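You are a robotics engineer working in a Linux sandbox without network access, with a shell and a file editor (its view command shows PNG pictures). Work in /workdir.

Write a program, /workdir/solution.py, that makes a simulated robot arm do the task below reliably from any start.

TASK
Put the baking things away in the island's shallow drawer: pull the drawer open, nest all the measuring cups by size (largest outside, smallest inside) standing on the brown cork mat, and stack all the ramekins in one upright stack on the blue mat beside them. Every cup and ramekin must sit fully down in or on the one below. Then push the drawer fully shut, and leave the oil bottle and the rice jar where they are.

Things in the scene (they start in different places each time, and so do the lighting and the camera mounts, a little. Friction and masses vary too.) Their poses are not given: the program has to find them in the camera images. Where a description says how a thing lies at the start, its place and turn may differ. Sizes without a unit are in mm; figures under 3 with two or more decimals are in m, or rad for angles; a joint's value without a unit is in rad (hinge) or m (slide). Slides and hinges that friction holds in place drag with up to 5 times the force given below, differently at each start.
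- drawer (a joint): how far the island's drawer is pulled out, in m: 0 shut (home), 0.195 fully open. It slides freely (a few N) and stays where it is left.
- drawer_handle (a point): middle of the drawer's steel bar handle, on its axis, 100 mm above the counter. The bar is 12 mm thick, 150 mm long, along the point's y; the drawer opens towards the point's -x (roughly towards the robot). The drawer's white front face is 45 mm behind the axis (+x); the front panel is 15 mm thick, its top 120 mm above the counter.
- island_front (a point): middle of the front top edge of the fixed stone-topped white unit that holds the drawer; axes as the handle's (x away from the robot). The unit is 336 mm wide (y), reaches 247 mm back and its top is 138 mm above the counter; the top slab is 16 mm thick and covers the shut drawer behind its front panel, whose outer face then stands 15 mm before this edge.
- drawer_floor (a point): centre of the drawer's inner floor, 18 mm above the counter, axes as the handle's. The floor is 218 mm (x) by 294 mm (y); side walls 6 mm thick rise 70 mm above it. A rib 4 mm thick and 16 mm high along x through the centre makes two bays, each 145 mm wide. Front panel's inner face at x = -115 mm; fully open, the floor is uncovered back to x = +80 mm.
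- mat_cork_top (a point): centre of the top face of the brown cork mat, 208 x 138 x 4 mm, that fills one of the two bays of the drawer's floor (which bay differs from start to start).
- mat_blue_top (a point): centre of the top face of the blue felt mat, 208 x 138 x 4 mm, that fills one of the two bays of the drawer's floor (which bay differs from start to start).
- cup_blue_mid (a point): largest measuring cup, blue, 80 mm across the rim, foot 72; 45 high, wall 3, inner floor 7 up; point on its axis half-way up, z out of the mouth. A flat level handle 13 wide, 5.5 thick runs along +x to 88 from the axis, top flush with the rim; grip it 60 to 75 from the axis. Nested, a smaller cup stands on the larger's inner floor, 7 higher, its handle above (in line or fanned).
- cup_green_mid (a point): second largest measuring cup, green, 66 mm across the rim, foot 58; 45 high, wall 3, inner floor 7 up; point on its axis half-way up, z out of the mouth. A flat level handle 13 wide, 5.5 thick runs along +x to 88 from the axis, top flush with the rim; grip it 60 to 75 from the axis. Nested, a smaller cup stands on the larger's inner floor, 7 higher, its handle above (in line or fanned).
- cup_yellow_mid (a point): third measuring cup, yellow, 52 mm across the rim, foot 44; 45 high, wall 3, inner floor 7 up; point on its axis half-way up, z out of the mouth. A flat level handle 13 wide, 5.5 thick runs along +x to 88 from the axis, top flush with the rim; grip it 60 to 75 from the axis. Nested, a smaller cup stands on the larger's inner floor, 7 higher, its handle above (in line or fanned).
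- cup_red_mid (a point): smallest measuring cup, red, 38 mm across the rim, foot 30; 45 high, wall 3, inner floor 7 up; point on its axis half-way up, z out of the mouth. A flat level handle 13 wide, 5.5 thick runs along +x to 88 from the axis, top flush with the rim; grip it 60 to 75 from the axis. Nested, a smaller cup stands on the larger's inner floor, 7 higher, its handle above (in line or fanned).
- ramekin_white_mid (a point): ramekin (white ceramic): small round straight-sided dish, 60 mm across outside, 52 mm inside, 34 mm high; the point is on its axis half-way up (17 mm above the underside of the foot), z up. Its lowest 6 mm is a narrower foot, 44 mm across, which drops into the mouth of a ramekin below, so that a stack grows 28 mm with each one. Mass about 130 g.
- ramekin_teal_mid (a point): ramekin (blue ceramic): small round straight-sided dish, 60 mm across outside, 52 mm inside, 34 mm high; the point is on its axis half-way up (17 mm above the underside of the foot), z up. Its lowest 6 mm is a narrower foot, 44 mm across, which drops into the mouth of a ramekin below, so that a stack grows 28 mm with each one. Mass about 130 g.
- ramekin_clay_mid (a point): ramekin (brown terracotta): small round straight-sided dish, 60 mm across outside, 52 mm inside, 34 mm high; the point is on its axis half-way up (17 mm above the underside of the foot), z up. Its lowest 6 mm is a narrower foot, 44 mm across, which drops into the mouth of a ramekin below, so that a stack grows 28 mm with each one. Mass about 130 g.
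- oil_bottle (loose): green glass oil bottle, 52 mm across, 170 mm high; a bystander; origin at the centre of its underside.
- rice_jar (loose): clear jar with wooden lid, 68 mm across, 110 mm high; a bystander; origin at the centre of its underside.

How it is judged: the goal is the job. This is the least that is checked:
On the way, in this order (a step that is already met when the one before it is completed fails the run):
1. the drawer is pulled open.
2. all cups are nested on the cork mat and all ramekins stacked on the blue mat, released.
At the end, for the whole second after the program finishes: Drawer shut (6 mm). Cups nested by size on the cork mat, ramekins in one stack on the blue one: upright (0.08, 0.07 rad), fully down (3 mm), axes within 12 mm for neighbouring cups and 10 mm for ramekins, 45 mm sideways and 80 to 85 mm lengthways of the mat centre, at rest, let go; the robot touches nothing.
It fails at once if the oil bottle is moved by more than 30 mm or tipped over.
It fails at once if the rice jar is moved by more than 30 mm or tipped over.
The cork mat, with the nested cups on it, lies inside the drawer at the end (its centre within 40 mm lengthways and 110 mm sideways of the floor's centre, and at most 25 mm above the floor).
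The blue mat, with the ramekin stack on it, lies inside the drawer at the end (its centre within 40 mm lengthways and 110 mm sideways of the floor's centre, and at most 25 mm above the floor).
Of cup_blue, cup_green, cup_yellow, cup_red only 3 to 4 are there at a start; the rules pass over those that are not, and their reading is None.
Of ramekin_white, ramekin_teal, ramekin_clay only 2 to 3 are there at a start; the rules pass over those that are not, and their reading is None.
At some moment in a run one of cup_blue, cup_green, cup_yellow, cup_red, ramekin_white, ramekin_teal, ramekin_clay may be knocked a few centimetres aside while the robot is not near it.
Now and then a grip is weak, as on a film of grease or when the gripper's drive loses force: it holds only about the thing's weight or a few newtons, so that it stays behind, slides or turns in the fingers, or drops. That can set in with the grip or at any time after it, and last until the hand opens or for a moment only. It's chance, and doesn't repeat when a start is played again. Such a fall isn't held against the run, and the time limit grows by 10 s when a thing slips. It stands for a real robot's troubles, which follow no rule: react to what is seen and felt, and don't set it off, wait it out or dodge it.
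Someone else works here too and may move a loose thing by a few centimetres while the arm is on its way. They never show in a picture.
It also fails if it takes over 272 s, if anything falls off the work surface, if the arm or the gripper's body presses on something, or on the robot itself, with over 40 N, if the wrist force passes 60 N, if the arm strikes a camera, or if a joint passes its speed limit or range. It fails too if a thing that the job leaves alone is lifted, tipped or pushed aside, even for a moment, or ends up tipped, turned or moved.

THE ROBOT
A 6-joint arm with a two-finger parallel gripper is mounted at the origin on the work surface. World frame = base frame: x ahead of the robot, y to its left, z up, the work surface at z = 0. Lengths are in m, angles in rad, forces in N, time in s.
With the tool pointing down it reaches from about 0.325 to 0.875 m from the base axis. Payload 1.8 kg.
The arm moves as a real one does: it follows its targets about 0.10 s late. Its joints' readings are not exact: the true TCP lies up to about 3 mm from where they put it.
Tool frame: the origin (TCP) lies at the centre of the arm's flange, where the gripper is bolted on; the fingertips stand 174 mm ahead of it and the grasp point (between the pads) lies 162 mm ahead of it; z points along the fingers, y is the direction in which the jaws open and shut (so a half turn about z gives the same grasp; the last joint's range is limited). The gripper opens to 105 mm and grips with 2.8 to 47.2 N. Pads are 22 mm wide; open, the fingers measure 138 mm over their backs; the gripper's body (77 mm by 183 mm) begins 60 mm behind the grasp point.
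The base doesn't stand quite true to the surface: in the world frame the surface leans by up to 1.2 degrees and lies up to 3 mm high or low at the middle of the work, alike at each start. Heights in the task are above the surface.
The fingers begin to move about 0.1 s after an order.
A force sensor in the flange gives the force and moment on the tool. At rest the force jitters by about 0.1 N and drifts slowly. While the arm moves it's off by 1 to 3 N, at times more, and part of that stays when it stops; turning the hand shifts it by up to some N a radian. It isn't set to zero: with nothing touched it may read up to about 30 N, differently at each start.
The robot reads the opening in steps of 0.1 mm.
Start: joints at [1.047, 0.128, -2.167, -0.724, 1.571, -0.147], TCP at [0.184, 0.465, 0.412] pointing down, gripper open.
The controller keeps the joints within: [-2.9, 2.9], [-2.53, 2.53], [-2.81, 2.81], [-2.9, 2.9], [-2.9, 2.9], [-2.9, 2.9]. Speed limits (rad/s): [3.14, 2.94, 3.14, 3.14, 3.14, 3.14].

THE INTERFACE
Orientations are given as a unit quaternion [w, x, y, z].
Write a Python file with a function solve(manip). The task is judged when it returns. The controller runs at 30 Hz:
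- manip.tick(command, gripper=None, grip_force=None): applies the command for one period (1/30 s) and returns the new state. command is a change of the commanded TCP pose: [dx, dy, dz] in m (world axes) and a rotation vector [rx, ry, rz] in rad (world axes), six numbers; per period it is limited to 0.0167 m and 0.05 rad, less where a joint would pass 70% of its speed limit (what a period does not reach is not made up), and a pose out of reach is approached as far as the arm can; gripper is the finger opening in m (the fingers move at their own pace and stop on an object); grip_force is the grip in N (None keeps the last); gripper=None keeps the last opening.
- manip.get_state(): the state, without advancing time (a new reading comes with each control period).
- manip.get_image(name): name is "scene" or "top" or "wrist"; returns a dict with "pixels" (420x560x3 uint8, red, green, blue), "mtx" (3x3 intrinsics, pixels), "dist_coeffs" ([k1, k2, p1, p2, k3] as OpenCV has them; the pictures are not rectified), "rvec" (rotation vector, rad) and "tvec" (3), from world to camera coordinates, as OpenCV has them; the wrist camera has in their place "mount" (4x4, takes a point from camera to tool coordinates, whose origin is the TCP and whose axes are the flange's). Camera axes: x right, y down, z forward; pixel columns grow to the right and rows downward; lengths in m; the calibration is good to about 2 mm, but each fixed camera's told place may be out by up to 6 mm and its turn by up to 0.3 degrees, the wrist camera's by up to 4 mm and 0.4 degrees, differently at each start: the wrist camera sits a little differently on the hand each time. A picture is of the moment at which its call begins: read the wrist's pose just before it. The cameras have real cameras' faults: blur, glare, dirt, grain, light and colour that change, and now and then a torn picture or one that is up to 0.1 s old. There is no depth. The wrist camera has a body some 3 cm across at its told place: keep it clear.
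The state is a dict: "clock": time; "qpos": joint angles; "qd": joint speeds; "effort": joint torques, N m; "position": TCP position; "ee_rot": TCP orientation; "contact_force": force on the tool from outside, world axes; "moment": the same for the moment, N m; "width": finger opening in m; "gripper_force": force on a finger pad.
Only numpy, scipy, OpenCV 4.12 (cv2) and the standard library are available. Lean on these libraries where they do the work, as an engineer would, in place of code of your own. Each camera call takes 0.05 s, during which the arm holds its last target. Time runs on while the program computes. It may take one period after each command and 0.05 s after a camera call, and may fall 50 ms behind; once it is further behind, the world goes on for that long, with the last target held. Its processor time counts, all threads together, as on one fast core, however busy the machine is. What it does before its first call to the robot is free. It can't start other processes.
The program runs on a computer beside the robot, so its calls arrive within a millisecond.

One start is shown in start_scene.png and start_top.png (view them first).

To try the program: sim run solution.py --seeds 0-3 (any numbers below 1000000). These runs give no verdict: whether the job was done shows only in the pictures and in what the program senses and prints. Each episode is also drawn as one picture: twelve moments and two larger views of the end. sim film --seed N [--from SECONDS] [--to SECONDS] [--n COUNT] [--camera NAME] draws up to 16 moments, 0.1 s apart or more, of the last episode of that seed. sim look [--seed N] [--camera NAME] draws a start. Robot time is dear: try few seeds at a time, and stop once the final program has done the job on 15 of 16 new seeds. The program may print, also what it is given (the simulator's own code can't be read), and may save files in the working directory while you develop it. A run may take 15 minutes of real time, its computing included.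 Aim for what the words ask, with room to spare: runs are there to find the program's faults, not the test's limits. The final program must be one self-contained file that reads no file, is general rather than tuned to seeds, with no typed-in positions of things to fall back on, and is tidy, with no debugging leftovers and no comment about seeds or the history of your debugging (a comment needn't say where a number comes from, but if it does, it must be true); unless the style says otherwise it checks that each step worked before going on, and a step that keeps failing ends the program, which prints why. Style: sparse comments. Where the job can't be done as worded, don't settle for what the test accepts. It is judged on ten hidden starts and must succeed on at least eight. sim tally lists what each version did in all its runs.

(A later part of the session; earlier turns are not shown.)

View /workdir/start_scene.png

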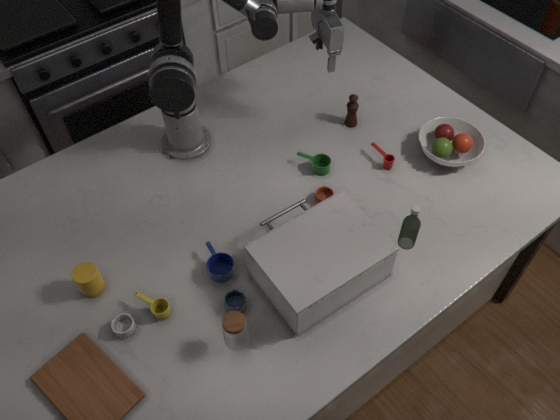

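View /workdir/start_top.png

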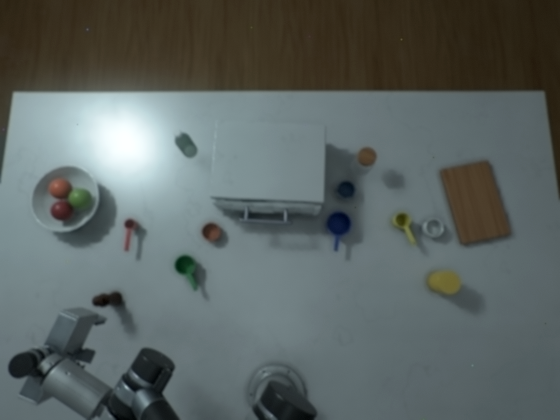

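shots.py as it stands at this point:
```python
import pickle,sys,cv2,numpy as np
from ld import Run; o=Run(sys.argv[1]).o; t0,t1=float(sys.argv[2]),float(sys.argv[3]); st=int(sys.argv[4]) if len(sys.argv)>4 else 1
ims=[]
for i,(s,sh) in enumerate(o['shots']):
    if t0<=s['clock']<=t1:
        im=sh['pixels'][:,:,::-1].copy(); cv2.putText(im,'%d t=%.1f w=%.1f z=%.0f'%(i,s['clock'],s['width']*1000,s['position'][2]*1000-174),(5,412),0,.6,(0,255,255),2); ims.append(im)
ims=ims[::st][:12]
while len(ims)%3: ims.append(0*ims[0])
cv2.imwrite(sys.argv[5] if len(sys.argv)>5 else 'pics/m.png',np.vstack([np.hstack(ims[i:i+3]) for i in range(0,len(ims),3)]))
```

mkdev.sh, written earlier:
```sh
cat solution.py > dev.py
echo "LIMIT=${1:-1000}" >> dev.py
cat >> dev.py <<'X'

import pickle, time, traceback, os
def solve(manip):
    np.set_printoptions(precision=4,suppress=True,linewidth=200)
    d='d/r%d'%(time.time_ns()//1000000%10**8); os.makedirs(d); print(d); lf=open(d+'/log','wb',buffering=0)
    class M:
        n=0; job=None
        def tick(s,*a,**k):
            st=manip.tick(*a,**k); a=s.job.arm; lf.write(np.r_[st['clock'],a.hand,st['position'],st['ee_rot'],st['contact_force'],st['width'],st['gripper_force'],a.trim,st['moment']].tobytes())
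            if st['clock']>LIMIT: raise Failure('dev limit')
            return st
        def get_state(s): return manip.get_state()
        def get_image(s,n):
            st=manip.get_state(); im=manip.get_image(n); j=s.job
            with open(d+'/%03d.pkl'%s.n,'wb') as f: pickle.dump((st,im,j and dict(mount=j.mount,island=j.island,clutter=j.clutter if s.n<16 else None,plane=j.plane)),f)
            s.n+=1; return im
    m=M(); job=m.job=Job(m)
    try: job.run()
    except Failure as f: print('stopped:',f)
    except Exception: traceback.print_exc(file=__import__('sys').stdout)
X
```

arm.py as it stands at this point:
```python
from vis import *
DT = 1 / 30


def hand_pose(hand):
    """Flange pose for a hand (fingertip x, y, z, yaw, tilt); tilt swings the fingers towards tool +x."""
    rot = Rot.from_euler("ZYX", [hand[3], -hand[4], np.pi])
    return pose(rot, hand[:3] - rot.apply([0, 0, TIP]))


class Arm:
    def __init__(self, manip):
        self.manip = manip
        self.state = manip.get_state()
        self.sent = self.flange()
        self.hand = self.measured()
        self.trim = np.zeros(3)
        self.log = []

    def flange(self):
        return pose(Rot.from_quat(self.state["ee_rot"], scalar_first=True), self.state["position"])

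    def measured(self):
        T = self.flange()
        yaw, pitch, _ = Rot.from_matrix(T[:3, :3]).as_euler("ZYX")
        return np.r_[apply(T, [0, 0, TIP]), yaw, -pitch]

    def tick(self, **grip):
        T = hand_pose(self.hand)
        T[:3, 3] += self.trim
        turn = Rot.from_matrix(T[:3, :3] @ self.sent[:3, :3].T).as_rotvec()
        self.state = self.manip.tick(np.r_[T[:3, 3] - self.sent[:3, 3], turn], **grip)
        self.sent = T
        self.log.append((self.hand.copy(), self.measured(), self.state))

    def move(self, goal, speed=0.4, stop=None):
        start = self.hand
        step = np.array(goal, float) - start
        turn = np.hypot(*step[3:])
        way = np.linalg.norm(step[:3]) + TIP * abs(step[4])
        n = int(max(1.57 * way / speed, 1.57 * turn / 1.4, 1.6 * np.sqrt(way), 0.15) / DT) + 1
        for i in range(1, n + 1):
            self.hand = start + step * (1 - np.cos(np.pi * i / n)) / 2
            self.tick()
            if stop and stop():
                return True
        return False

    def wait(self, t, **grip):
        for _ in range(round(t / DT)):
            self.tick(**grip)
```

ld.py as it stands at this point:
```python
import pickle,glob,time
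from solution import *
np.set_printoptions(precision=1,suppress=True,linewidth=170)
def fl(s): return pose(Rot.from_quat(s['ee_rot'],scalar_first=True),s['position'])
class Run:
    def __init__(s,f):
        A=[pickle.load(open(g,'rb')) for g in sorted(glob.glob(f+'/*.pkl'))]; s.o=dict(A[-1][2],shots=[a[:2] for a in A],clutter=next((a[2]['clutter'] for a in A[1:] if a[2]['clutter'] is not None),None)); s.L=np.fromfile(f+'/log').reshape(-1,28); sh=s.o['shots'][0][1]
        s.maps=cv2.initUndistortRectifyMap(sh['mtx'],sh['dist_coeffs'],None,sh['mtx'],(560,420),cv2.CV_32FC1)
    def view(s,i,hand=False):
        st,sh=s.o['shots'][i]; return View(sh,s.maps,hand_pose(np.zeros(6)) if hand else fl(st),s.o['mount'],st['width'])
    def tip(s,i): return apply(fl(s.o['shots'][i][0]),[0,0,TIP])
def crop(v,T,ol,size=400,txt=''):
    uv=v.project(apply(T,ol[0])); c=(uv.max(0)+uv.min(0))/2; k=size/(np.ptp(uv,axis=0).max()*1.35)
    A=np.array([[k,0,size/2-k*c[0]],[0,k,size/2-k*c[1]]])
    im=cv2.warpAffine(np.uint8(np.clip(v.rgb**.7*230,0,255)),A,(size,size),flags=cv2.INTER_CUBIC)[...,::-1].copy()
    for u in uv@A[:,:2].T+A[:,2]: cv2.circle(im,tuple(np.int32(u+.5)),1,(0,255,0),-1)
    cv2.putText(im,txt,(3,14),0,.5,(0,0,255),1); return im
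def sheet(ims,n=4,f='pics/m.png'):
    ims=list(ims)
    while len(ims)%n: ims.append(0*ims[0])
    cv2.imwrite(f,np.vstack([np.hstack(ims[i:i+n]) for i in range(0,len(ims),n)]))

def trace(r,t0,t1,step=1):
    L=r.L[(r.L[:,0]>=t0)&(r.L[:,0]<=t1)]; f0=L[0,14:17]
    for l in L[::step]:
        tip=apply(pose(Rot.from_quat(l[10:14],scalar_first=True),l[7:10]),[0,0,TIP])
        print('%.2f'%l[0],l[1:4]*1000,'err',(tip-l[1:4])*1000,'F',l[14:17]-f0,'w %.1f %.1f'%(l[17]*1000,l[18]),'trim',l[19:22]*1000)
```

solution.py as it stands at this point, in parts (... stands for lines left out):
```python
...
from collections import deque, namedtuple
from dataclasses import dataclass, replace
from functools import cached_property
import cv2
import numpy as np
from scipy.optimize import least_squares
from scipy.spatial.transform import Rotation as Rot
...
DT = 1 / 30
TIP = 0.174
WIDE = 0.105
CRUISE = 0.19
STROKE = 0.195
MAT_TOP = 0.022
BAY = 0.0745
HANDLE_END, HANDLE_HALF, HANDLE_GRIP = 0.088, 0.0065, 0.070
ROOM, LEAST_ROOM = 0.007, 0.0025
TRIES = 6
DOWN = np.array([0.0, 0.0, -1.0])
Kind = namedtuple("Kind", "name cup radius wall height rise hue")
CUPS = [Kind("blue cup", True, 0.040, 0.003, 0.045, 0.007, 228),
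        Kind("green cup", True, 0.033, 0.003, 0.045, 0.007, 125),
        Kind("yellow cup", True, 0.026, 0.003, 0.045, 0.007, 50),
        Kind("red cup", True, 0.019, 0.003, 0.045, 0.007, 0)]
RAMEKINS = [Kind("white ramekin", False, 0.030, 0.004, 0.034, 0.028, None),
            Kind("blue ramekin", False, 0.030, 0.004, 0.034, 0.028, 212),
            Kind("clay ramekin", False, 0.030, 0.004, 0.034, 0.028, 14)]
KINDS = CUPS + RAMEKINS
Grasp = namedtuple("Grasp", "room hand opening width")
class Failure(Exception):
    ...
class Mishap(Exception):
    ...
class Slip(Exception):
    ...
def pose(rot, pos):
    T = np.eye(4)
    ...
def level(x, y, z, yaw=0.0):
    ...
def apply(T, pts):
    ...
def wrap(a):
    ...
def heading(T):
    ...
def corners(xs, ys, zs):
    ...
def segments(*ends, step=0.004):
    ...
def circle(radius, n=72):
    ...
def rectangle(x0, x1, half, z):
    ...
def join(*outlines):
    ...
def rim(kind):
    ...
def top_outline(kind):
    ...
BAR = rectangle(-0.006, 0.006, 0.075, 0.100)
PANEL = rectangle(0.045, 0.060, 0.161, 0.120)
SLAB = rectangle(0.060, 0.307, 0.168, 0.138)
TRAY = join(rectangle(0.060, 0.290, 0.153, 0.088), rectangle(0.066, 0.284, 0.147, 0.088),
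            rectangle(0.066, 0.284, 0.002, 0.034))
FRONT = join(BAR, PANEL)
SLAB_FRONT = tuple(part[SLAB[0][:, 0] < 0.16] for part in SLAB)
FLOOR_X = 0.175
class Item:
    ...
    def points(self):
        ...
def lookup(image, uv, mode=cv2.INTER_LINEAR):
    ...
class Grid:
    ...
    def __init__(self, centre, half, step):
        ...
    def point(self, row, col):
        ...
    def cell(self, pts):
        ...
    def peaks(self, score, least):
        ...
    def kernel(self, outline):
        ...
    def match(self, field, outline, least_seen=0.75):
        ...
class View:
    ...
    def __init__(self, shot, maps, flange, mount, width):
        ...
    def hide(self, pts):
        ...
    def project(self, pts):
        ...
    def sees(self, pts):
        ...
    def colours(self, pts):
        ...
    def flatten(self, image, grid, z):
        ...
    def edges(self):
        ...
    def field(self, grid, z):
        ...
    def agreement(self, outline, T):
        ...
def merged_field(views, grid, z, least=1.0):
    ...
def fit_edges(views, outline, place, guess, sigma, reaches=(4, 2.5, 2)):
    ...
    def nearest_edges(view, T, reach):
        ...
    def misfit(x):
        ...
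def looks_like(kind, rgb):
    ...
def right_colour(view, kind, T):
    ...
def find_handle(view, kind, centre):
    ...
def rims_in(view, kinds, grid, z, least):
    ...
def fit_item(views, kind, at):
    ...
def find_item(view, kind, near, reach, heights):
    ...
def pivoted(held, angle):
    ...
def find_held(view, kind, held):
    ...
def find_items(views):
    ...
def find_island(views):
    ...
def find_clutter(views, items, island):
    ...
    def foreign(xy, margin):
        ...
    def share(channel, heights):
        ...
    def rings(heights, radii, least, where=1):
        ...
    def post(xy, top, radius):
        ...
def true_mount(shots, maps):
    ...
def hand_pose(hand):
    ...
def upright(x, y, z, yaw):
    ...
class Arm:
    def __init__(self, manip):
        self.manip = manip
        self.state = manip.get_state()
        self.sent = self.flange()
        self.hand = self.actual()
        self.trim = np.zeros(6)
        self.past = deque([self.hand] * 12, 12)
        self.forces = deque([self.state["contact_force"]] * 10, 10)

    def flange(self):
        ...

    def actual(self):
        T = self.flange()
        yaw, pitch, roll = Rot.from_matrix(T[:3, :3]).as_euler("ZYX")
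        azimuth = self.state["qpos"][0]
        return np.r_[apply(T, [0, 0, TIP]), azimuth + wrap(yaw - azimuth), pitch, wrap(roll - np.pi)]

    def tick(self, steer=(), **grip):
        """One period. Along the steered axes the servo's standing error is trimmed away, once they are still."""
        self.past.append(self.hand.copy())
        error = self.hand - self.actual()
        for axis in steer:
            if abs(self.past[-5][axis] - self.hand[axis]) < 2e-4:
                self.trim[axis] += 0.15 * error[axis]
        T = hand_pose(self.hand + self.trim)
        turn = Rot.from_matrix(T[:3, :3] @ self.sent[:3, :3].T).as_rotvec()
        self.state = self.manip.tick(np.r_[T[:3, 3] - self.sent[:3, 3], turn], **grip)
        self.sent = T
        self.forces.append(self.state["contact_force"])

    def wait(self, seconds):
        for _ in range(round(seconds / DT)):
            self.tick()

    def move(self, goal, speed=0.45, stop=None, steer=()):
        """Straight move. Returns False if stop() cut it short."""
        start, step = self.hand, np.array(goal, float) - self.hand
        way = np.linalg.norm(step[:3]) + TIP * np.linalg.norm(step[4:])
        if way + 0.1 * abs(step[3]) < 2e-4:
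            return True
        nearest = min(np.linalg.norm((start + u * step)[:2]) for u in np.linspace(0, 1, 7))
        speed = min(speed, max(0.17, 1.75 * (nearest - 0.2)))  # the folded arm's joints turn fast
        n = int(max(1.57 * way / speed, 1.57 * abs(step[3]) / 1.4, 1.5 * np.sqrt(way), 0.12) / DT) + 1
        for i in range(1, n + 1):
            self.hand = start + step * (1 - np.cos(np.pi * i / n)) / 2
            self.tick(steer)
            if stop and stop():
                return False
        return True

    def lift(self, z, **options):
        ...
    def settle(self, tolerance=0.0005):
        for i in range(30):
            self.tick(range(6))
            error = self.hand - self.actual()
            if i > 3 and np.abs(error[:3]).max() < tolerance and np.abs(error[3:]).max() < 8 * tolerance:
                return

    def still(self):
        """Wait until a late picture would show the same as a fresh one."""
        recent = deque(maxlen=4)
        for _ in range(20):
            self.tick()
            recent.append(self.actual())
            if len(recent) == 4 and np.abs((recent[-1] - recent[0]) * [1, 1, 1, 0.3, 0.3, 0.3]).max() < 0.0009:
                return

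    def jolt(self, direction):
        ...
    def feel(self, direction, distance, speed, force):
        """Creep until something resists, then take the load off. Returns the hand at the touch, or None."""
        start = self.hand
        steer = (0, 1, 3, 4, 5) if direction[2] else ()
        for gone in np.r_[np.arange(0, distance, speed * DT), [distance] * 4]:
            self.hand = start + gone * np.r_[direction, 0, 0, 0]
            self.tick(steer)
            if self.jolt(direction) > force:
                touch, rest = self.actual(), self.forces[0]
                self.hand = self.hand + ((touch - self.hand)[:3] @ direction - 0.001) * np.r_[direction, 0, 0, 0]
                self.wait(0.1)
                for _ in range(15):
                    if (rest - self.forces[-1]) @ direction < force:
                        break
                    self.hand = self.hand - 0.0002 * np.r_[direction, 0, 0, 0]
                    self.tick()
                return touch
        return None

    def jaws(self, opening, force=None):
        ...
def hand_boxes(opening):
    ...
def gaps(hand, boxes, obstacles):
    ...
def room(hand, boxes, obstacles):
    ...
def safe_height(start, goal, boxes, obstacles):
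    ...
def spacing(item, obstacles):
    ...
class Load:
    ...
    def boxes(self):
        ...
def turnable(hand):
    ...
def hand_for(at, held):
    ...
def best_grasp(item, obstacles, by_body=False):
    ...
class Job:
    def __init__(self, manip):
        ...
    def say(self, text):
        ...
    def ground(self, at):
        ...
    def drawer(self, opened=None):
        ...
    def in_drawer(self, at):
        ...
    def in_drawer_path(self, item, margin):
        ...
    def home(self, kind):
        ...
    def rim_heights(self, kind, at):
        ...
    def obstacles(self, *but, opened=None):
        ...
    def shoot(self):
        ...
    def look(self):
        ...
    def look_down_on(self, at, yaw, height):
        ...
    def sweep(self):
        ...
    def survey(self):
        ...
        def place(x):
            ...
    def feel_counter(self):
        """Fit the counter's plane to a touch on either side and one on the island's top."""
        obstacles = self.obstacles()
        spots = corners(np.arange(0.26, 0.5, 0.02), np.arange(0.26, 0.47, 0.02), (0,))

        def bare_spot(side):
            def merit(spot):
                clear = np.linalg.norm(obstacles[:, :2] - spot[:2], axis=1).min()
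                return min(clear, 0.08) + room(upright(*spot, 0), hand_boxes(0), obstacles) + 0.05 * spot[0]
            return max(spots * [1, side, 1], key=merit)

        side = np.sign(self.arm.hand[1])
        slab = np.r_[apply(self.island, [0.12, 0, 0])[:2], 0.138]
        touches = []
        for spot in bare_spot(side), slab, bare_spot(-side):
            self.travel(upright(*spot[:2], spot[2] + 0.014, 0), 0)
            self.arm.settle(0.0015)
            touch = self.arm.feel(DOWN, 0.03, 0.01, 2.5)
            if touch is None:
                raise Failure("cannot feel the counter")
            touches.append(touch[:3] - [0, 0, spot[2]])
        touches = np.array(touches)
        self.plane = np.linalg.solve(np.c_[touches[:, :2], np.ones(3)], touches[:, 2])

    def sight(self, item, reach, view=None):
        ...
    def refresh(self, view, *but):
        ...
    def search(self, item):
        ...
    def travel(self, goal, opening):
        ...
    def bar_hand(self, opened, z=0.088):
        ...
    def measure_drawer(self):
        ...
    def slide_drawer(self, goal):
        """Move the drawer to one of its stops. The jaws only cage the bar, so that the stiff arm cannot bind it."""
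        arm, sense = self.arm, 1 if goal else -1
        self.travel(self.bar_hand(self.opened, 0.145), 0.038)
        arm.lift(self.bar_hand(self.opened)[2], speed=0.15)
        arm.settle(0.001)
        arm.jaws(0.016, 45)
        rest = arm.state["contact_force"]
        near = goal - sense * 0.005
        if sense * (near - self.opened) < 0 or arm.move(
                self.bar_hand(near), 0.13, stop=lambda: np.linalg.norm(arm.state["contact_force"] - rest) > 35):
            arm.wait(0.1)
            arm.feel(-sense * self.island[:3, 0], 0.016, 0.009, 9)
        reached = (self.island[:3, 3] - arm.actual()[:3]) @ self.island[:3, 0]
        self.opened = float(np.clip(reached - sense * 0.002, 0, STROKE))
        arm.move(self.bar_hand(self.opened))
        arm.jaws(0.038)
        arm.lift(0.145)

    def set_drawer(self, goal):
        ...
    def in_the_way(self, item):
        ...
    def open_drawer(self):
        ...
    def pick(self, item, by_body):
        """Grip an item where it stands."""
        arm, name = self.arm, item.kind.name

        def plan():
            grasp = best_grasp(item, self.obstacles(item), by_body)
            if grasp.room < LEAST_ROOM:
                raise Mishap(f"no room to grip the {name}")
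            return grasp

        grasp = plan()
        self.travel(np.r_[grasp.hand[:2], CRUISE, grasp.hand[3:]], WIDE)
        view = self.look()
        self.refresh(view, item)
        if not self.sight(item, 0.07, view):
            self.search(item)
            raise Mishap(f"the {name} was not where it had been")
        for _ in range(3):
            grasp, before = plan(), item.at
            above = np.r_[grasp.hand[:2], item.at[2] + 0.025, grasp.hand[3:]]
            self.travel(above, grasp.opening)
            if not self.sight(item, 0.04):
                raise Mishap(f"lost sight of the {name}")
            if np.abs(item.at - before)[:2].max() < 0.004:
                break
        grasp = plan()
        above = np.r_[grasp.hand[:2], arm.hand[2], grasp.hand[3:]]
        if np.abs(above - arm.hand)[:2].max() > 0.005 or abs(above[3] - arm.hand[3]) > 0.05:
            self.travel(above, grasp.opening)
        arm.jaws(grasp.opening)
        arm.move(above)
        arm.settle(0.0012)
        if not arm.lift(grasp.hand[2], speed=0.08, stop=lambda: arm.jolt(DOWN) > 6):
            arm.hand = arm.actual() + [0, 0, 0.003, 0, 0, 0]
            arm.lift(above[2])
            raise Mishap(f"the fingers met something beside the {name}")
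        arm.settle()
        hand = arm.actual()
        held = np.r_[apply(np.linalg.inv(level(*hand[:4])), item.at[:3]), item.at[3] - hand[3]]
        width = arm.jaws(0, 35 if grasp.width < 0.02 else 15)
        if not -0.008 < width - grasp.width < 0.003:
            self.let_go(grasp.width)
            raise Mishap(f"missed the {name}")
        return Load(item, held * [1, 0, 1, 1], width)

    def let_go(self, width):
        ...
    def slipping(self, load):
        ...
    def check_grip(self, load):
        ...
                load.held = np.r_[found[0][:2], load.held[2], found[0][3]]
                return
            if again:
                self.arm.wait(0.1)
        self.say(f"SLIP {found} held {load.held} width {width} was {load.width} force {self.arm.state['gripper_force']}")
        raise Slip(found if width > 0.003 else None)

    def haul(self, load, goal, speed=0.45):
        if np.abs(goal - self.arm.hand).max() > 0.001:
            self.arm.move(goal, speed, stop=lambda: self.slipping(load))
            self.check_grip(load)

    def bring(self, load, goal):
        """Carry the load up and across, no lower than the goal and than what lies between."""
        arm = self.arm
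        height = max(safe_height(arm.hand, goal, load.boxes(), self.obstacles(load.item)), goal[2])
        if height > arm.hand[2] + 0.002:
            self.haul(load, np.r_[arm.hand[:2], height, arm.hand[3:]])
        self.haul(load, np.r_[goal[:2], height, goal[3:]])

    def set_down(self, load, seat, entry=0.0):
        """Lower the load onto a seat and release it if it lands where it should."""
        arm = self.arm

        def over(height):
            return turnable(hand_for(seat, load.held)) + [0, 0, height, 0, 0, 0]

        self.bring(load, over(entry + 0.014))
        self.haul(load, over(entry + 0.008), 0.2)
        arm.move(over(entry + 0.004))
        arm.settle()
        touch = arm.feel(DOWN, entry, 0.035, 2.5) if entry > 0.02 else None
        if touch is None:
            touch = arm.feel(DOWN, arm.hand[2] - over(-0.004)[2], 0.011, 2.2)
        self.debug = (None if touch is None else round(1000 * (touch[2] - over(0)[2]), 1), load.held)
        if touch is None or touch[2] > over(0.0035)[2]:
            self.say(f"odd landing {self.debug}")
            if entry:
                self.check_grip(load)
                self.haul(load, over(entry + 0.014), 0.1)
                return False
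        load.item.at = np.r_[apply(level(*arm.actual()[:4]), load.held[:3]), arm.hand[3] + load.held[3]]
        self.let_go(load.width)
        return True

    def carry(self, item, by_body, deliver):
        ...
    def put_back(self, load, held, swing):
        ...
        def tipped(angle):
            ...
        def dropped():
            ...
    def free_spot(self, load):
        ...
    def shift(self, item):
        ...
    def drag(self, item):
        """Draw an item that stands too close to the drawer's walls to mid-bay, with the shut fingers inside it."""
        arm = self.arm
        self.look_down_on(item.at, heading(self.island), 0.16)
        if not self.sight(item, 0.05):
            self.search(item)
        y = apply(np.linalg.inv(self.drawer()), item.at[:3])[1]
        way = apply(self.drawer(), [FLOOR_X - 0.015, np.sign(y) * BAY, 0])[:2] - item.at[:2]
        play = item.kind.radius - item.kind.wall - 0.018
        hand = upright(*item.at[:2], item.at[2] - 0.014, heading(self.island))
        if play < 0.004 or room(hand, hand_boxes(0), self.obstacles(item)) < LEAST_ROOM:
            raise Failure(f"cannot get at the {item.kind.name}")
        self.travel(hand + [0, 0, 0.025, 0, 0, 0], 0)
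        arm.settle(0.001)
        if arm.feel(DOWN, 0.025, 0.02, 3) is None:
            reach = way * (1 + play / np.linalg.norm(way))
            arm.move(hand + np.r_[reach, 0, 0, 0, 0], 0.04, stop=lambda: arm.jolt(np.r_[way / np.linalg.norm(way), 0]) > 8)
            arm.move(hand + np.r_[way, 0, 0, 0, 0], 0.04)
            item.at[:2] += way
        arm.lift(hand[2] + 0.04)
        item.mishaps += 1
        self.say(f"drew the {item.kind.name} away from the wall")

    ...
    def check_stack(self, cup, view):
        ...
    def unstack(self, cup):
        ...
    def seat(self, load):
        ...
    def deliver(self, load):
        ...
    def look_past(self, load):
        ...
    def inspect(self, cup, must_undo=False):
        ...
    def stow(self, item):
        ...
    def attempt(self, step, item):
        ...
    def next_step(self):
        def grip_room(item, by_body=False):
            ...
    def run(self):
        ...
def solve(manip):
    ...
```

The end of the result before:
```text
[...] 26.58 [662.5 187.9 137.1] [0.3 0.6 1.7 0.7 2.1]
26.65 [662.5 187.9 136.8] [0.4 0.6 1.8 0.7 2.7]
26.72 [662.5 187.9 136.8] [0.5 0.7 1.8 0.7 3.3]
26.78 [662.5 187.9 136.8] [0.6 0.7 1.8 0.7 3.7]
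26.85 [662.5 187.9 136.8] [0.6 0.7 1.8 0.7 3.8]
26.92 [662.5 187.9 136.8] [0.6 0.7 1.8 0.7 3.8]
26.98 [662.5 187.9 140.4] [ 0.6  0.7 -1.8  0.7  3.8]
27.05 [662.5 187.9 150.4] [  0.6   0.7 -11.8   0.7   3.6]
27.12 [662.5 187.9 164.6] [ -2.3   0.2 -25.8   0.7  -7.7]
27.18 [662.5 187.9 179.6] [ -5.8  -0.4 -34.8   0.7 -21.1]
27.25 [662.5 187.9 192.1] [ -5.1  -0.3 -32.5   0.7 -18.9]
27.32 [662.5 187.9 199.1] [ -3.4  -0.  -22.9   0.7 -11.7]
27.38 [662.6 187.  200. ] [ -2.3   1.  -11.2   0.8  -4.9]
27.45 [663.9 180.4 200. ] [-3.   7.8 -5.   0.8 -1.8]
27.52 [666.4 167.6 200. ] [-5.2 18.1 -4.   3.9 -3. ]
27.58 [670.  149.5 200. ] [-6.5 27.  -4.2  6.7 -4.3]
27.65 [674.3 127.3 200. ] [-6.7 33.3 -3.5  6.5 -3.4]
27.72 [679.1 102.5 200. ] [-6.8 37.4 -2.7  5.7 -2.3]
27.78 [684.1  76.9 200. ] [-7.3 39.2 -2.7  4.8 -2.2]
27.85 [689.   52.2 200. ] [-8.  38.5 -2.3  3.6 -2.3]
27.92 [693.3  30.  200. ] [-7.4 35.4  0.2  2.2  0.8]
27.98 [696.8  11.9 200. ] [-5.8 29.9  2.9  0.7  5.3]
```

```bash
cd /workdir; cat > ed.py <<'E'
s=open('solution.py').read()
def rep(a,b):
    global s
    assert s.count(a)>=1,a
    s=s.replace(a,b)
def between(a,b,new):
    global s
    i=s.index(a); j=s.index(b,i) if b else len(s)
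    s=s[:i]+new+s[j:]
def save(): open('solution.py','w').write(s)
E
python3 - <<'E'
exec(open('ed.py').read())
rep("        self.past = deque([self.hand] * 12, 12)\n","")
between("    def tick(self, steer","        T = hand_pose(self.hand + self.trim)","    def tick(self, **grip):\n")
between("    def move(self, goal","    def still(",'''    def move(self, goal, speed=0.48, stop=None):
        """Straight minimum-jerk move. Returns False if stop() cut it short."""
        start, step = self.hand, np.array(goal, float) - self.hand
        way = np.linalg.norm(step[:3]) + TIP * np.linalg.norm(step[4:])
        if way + 0.1 * abs(step[3]) < 2e-4:
            return True
        nearest = min(np.linalg.norm((start + u * step)[:2]) for u in np.linspace(0.15, 0.85, 7))
        speed = min(speed, max(0.17, 1.8 * (nearest - 0.2)))  # the folded arm's joints turn fast
        n = int(max(1.875 * way / speed, 1.875 * abs(step[3]) / 1.45, 1.9 * np.sqrt(way)) / DT) + 1
        for u in np.arange(1, n + 1) / n:
            self.hand = start + step * u ** 3 * (10 - 15 * u + 6 * u * u)
            self.tick()
            if stop and stop():
                return False
        return True

    def lift(self, z, speed=0.3, stop=None):
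        return self.move(np.r_[self.hand[:2], z, self.hand[3:]], speed, stop)

    def settle(self, tolerance=0.0012):
        """Wait for the arm to arrive. An error that stays comes from commands it cut short, and is made up."""
        for i in range(50):
            self.tick()
            error = self.hand - self.actual()
            if i > 2 and np.abs(error[:3]).max() < tolerance or i > 20 and np.abs(error[:3]).max() < 0.0025:
                return
            if i == 30:
                self.trim += error

''')
rep("        steer = (0, 1, 3, 4, 5) if direction[2] else ()\n","")
rep("            self.tick(steer)\n","            self.tick()\n")
rep("arm.settle(0.001)","arm.settle()")
rep("        arm.settle(0.0012)\n","        arm.settle(0.002)\n")
rep("            self.arm.settle(0.0015)\n            touch = self.arm.feel(DOWN, 0.03, 0.01, 2.5)","            self.arm.settle(0.003)\n            touch = self.arm.feel(DOWN, 0.03, 0.011, 2.5)")
rep("self.travel(upright(*spot[:2], spot[2] + 0.014, 0), 0)","self.travel(upright(*spot[:2], spot[2] + 0.013, 0), 0)")
rep('''        hand = arm.actual()
        held = np.r_[apply(np.linalg.inv(level(*hand[:4])), item.at[:3]), item.at[3] - hand[3]]
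        width = arm.jaws(0, 35 if grasp.width < 0.02 else 15)
''','''        width = arm.jaws(0, 35 if grasp.width < 0.02 else 15)
        hand = arm.actual()
        held = np.r_[apply(np.linalg.inv(level(*hand[:4])), item.at[:3]), item.at[3] - hand[3]]
''')
rep("def haul(self, load, goal, speed=0.45):","def haul(self, load, goal, speed=0.48):")
rep("self.haul(load, np.r_[arm.hand[:2], height, arm.hand[3:]])","self.haul(load, np.r_[arm.hand[:2], height, arm.hand[3:]], 0.25)")
between("        self.bring(load, over(entry + 0.014))","        self.debug = (None","""        self.bring(load, over(entry + 0.016))
        self.haul(load, over(entry + 0.009), 0.18)
        arm.move(over(entry + 0.008))
        arm.settle(0.002)
        touch = arm.feel(DOWN, entry + 0.002, 0.03, 2.5) if entry > 0.02 else None
        if touch is None:
            touch = arm.feel(DOWN, arm.hand[2] - over(-0.005)[2], 0.012, 2.2)
""")
rep("self.debug = (None if touch is None else round(1000 * (touch[2] - over(0)[2]), 1), load.held)","self.debug = (None if touch is None else np.round(1000 * (touch - over(0))[:3], 1), np.round(load.held * 1000, 1))")
save()
E
sh mkdev.sh; time sim run dev.py --seeds 3-4
```

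```text
seed 3: ran (142.26 s, 2.84 s of it while the program computed)
  peaks (forces smoothed over 0.04 s; joint_speed as a share of its limit): {'wrist_N': 32.19, 'joint_speed': 0.52}; upsets: ['cup_blue was moved 25 mm at 19.0 s', 'ramekin_clay knocked at 33.3 s']
  printed:
    d/r18781959
      15.2 s  found blue cup, green cup, yellow cup, clay ramekin, blue ramekin, white ramekin
      32.9 s  plane [ 5.1447 -2.4592 -2.3819]
      47.5 s  drawer is 194.9 mm out 195.0
      54.6 s  seat room 19.0 off 0.00
      63.1 s  clay ramekin is put away; seen-felt [   -1.1    -0.      0.  -1938.7] below None (array([-0.5,  0.4,  0.5]), array([   0.9,    0.4,   20.3, 1917.1]))
      73.1 s  check clay ramekin [2.0568 0.7035 0.     0.    ]
      73.1 s  seat room 9.2 off 0.00
      77.9 s  blue ramekin is put away; seen-felt [   -1.3    -0.3     0.  -1596.1] below [ 0.5  0.2 27.9  0. ] (array([ 1.5,  0.6, -0.3]), array([  -0.4,    0.4,   20.2, 1574.4]))
      85.5 s  check blue ramekin [-0.8377  2.0758  0.      0.    ]
      85.5 s  seat room 8.8 off 0.00
      90.2 s  white ramekin is put away; seen-felt [ -1.8  -0.3   0.  651.5] below [-1.3 -0.7 28.6  0. ] (array([ 0.8, -0.4,  0.6]), array([  -0.5,    0.3,   20.2, -673.2]))
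      96.6 s  seat room 9.0 off 0.35
     102.8 s  blue cup is put away; seen-felt [-0.9  0.3  0.   1.4] below None (array([0.5, 0.5, 0.4]), array([  70.7,   -0.2,   10.7, 3137.9]))
     108.4 s  SLIP (array([0.0701, 0.    , 0.0103, 3.1423]), np.float64(0.10000000000000003)) held [0.0701 0.     0.0103 3.1423] width 0.01258 was 0.01258 force 35.00006139278412
     109.4 s  the green cup slipped
     115.9 s  check blue cup [1.6878 0.5701 0.     3.6522]
     115.9 s  seat room 10.5 off -0.35
     121.1 s  green cup is put away; seen-felt [-0.9  0.5  0.  -2.9] below [  -0.3    0.4    6.4 -696. ] (array([ 0.9, -0.2, -0.6]), array([  70.1,    0.1,   10.2, 3141.3]))
     128.9 s  check green cup [ -1.356    0.4596   0.     -13.0464]
     128.9 s  seat room 10.3 off 0.35
     135.5 s  the yellow cup did not settle
     139.4 s  drew the yellow cup away from the wall
    stopped: cannot get at the yellow cup
seed 4: ran (34.91 s, 2.88 s of it while the program computed)
  peaks (forces smoothed over 0.04 s; joint_speed as a share of its limit): {'wrist_N': 32.8, 'joint_speed': 0.43}
  printed:
    d/r18781613
      15.2 s  found red cup, blue cup, green cup, yellow cup, blue ramekin, white ramekin, clay ramekin
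      33.3 s  plane [ 5.5082 -2.6417 -2.5129]
      33.3 s  no room to grip the clay ramekin
      33.3 s  no room to grip the clay ramekin
      33.3 s  no room to grip the clay ramekin
      33.3 s  no room to grip the clay ramekin
      33.3 s  no room to grip the clay ramekin
      33.3 s  no room to grip the clay ramekin
    stopped: the clay ramekin has gone wrong 6 times
seed 3 drawn, picture: /workdir/pics/film_31_3.png
seed 4 drawn, picture: /workdir/pics/film_31_4.png
2 run

real	5m38.166s
user	0m0.047s
sys	0m0.029s
```

```bash
cd /workdir; python3 shots.py d/r18781959 107.5 140 1;  python3 shots.py d/r18781959 129 140 1 pics/m2.png; cat > t13.py <<'E'
from ld import *
import sys,solution
r=Run(sys.argv[1]); V=[r.view(i) for i in range(1,12)]
for k,i in find_items(V).items(): print(k.name,i.at*1000,[ '%.2f'%v.agreement(rim(k),level(*i.at)) for v in V if v.sees(i.points()).mean()>.7])
E
python3 t13.py d/r18781613
```

View /workdir/pics/m.png

View /workdir/pics/m2.png

```text
Traceback (most recent call last):
  File "/workdir/t13.py", line 3, in <module>
    r=Run(sys.argv[1]); V=[r.view(i) for i in range(1,12)]
                           ~~~~~~^^^
  File "/workdir/ld.py", line 10, in view
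    st,sh=s.o['shots'][i]; return View(sh,s.maps,hand_pose(np.zeros(6)) if hand else fl(st),s.o['mount'],st['width'])
                                  ~~~~^^^^^^^^^^^^^^^^^^^^^^^^^^^^^^^^^^^^^^^^^^^^^^^^^^^^^^^^^^^^^^^^^^^^^^^^^^^^^^^
  File "/workdir/solution.py", line 182, in __init__
    self.K, self.camera = shot["mtx"], flange @ mount
                                       ~~~~~~~^~~~~~~
ValueError: matmul: Input operand 1 does not have enough dimensions (has 0, gufunc core with signature (n?,k),(k,m?)->(n?,m?) requires 1)
```

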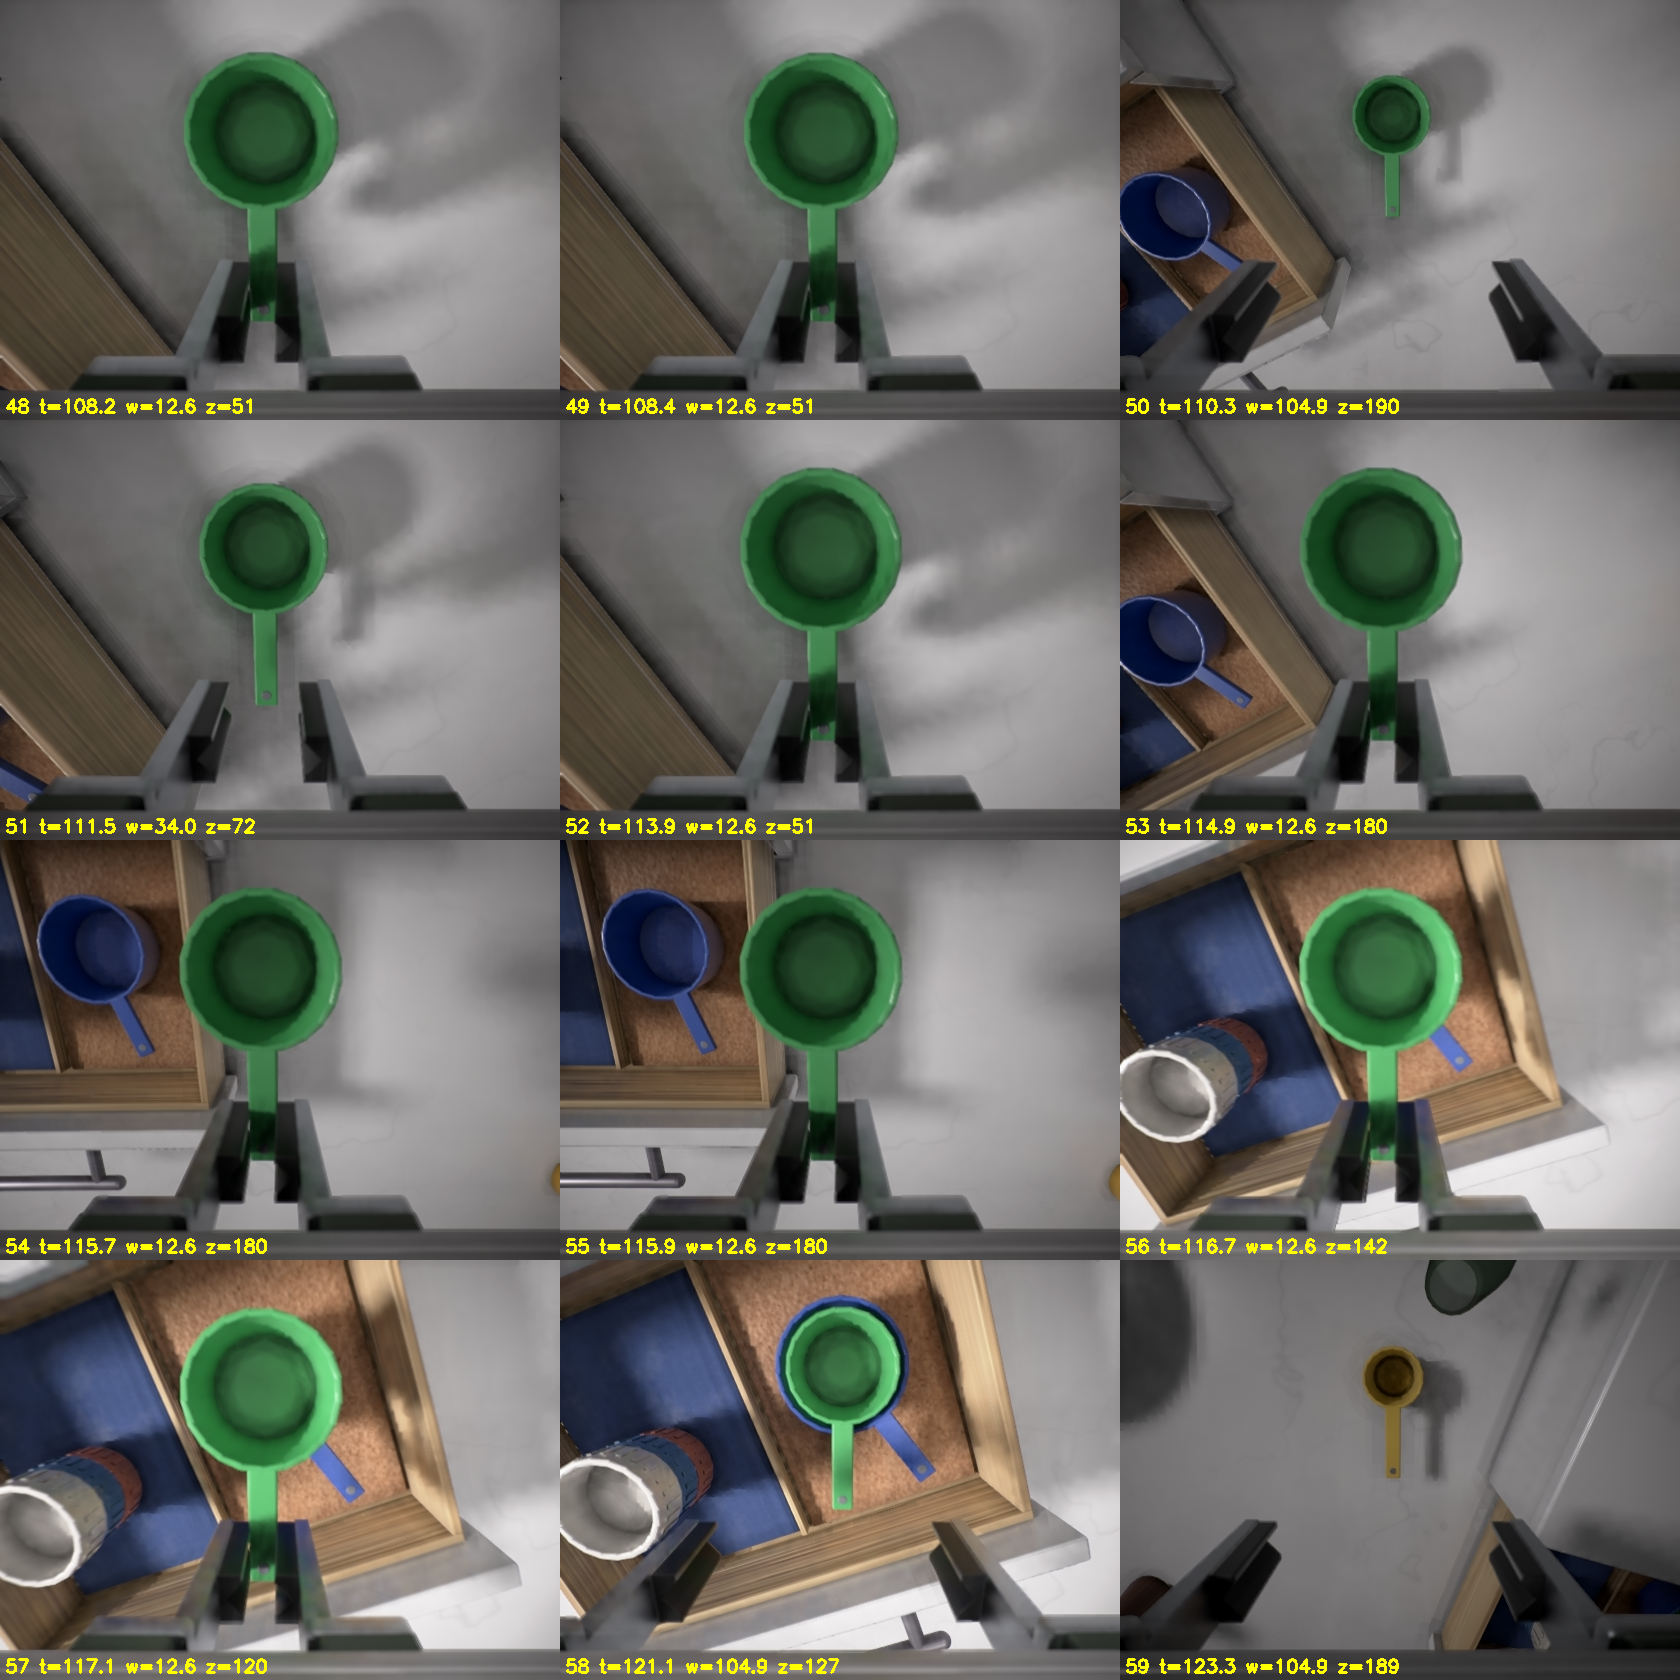

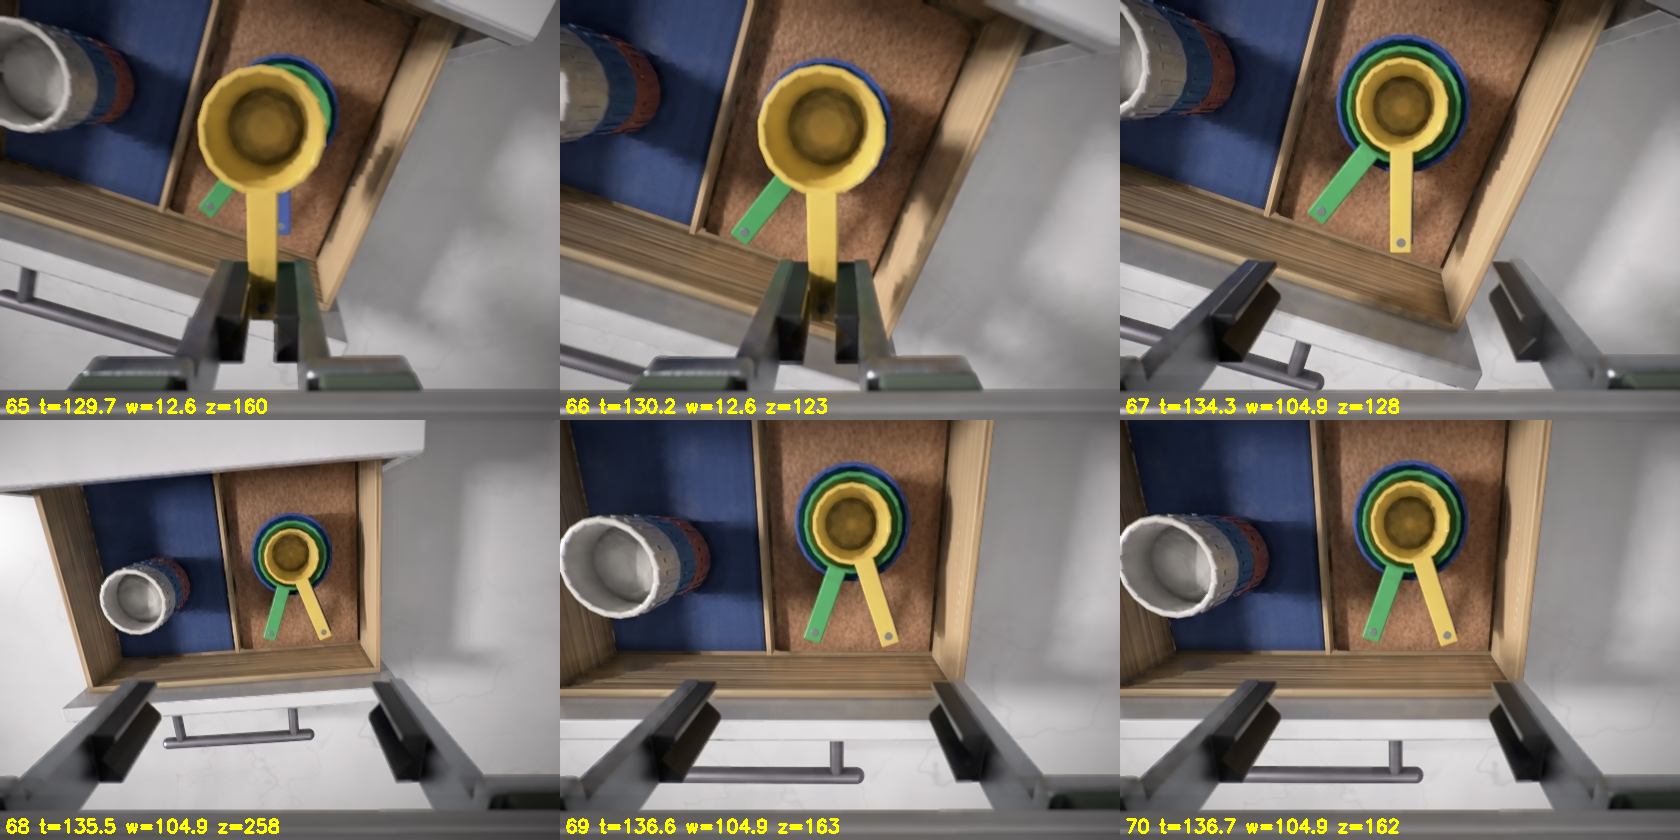

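```bash
cd /workdir; python3 - <<'E'
s=open('ld.py').read()
s=s.replace("s.o['shots'][0][1]\n","s.o['shots'][0][1]\n        if s.o['mount'] is None: s.o['mount']=true_mount([a[1] for a in A[1:12]],cv2.initUndistortRectifyMap(sh['mtx'],sh['dist_coeffs'],None,sh['mtx'],(560,420),cv2.CV_32FC1))\n")
open('ld.py','w').write(s)
E
python3 t13.py d/r18781613; python3 t13.py d/r18781959; python3 -c "
from ld import *
r=Run('d/r18781959'); k=CUPS[2]
for i in (67,68,69):
    v=r.view(i); c=r.view(67).camera[:3,3]
    g=Grid(c,.04,.001); print(i,c*1000)
    for s,kk,cen in rims_in(v,[k],g,.081,.3): print('  ',s,cen*1000,find_handle(v,k,cen),fit_item([v],k,[*cen,find_handle(v,k,cen)[0]]))
    print(find_item(v,CUPS[1],c,.01,[.074])*1000)
"
```

```text
red cup [ 560.2  456.3   45.  3007.7] ['0.89', '0.86', '0.88', '0.76']
blue cup [ 511.6  336.3   45.  3743.4] ['0.81', '0.89', '0.83', '0.91', '0.74']
green cup [ 489.3 -278.7   45.  3191. ] ['0.77', '0.88', '0.84', '0.87', '0.85']
yellow cup [ 531.5 -381.1   45.  3023.9] ['0.82', '0.85', '0.83', '0.84', '0.80']
blue ramekin [ 464.1 -515.8   34.     0. ] ['0.67', '0.82', '0.88', '0.80']
white ramekin [ 622.6 -281.    34.     0. ] ['0.57', '0.67', '0.70', '0.71']
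clay ramekin [555.3 697.3  34.    0. ] ['0.19', '0.00']
blue cup [ 544.1 -464.8   45.  2773.8] ['0.74', '0.92', '0.91', '0.88']
green cup [ 482.7 -244.9   45.  2649.7] ['0.82', '0.91', '0.86', '0.84', '0.78', '0.68']
yellow cup [ 632.9  332.2   45.  3446. ] ['0.77', '0.84', '0.80', '0.61']
clay ramekin [ 598.4 -276.8   34.     0. ] ['0.74', '0.84', '0.75', '0.86', '0.80']
blue ramekin [ 490.5 -377.6   34.     0. ] ['0.76', '0.75', '0.80', '0.74']
white ramekin [507.6 307.8  34.    0. ] ['0.51', '0.65', '0.55', '0.73', '0.62']
67 [501.7 -36.7 280.1]
   0.81088495 [501.7 -28.7  81. ] (np.float64(3.639011490408177), np.float32(0.89022416)) (array([ 0.5, -0. ,  0.1,  3.6]), 0.435)
   0.7710049 [500.7 -36.7  81. ] (np.float64(3.4819318577286875), np.float32(1.0)) (array([ 0.5, -0. ,  0.1,  3.5]), 0.81)
Traceback (most recent call last):
  File "<string>", line 8, in <module>
    print(find_item(v,CUPS[1],c,.01,[.074])*1000)
          ~~~~~~~~~~~~~~~~~~~~~~~~~~~~~~~~~^~~~~
TypeError: unsupported operand type(s) for *: 'NoneType' and 'int'
```

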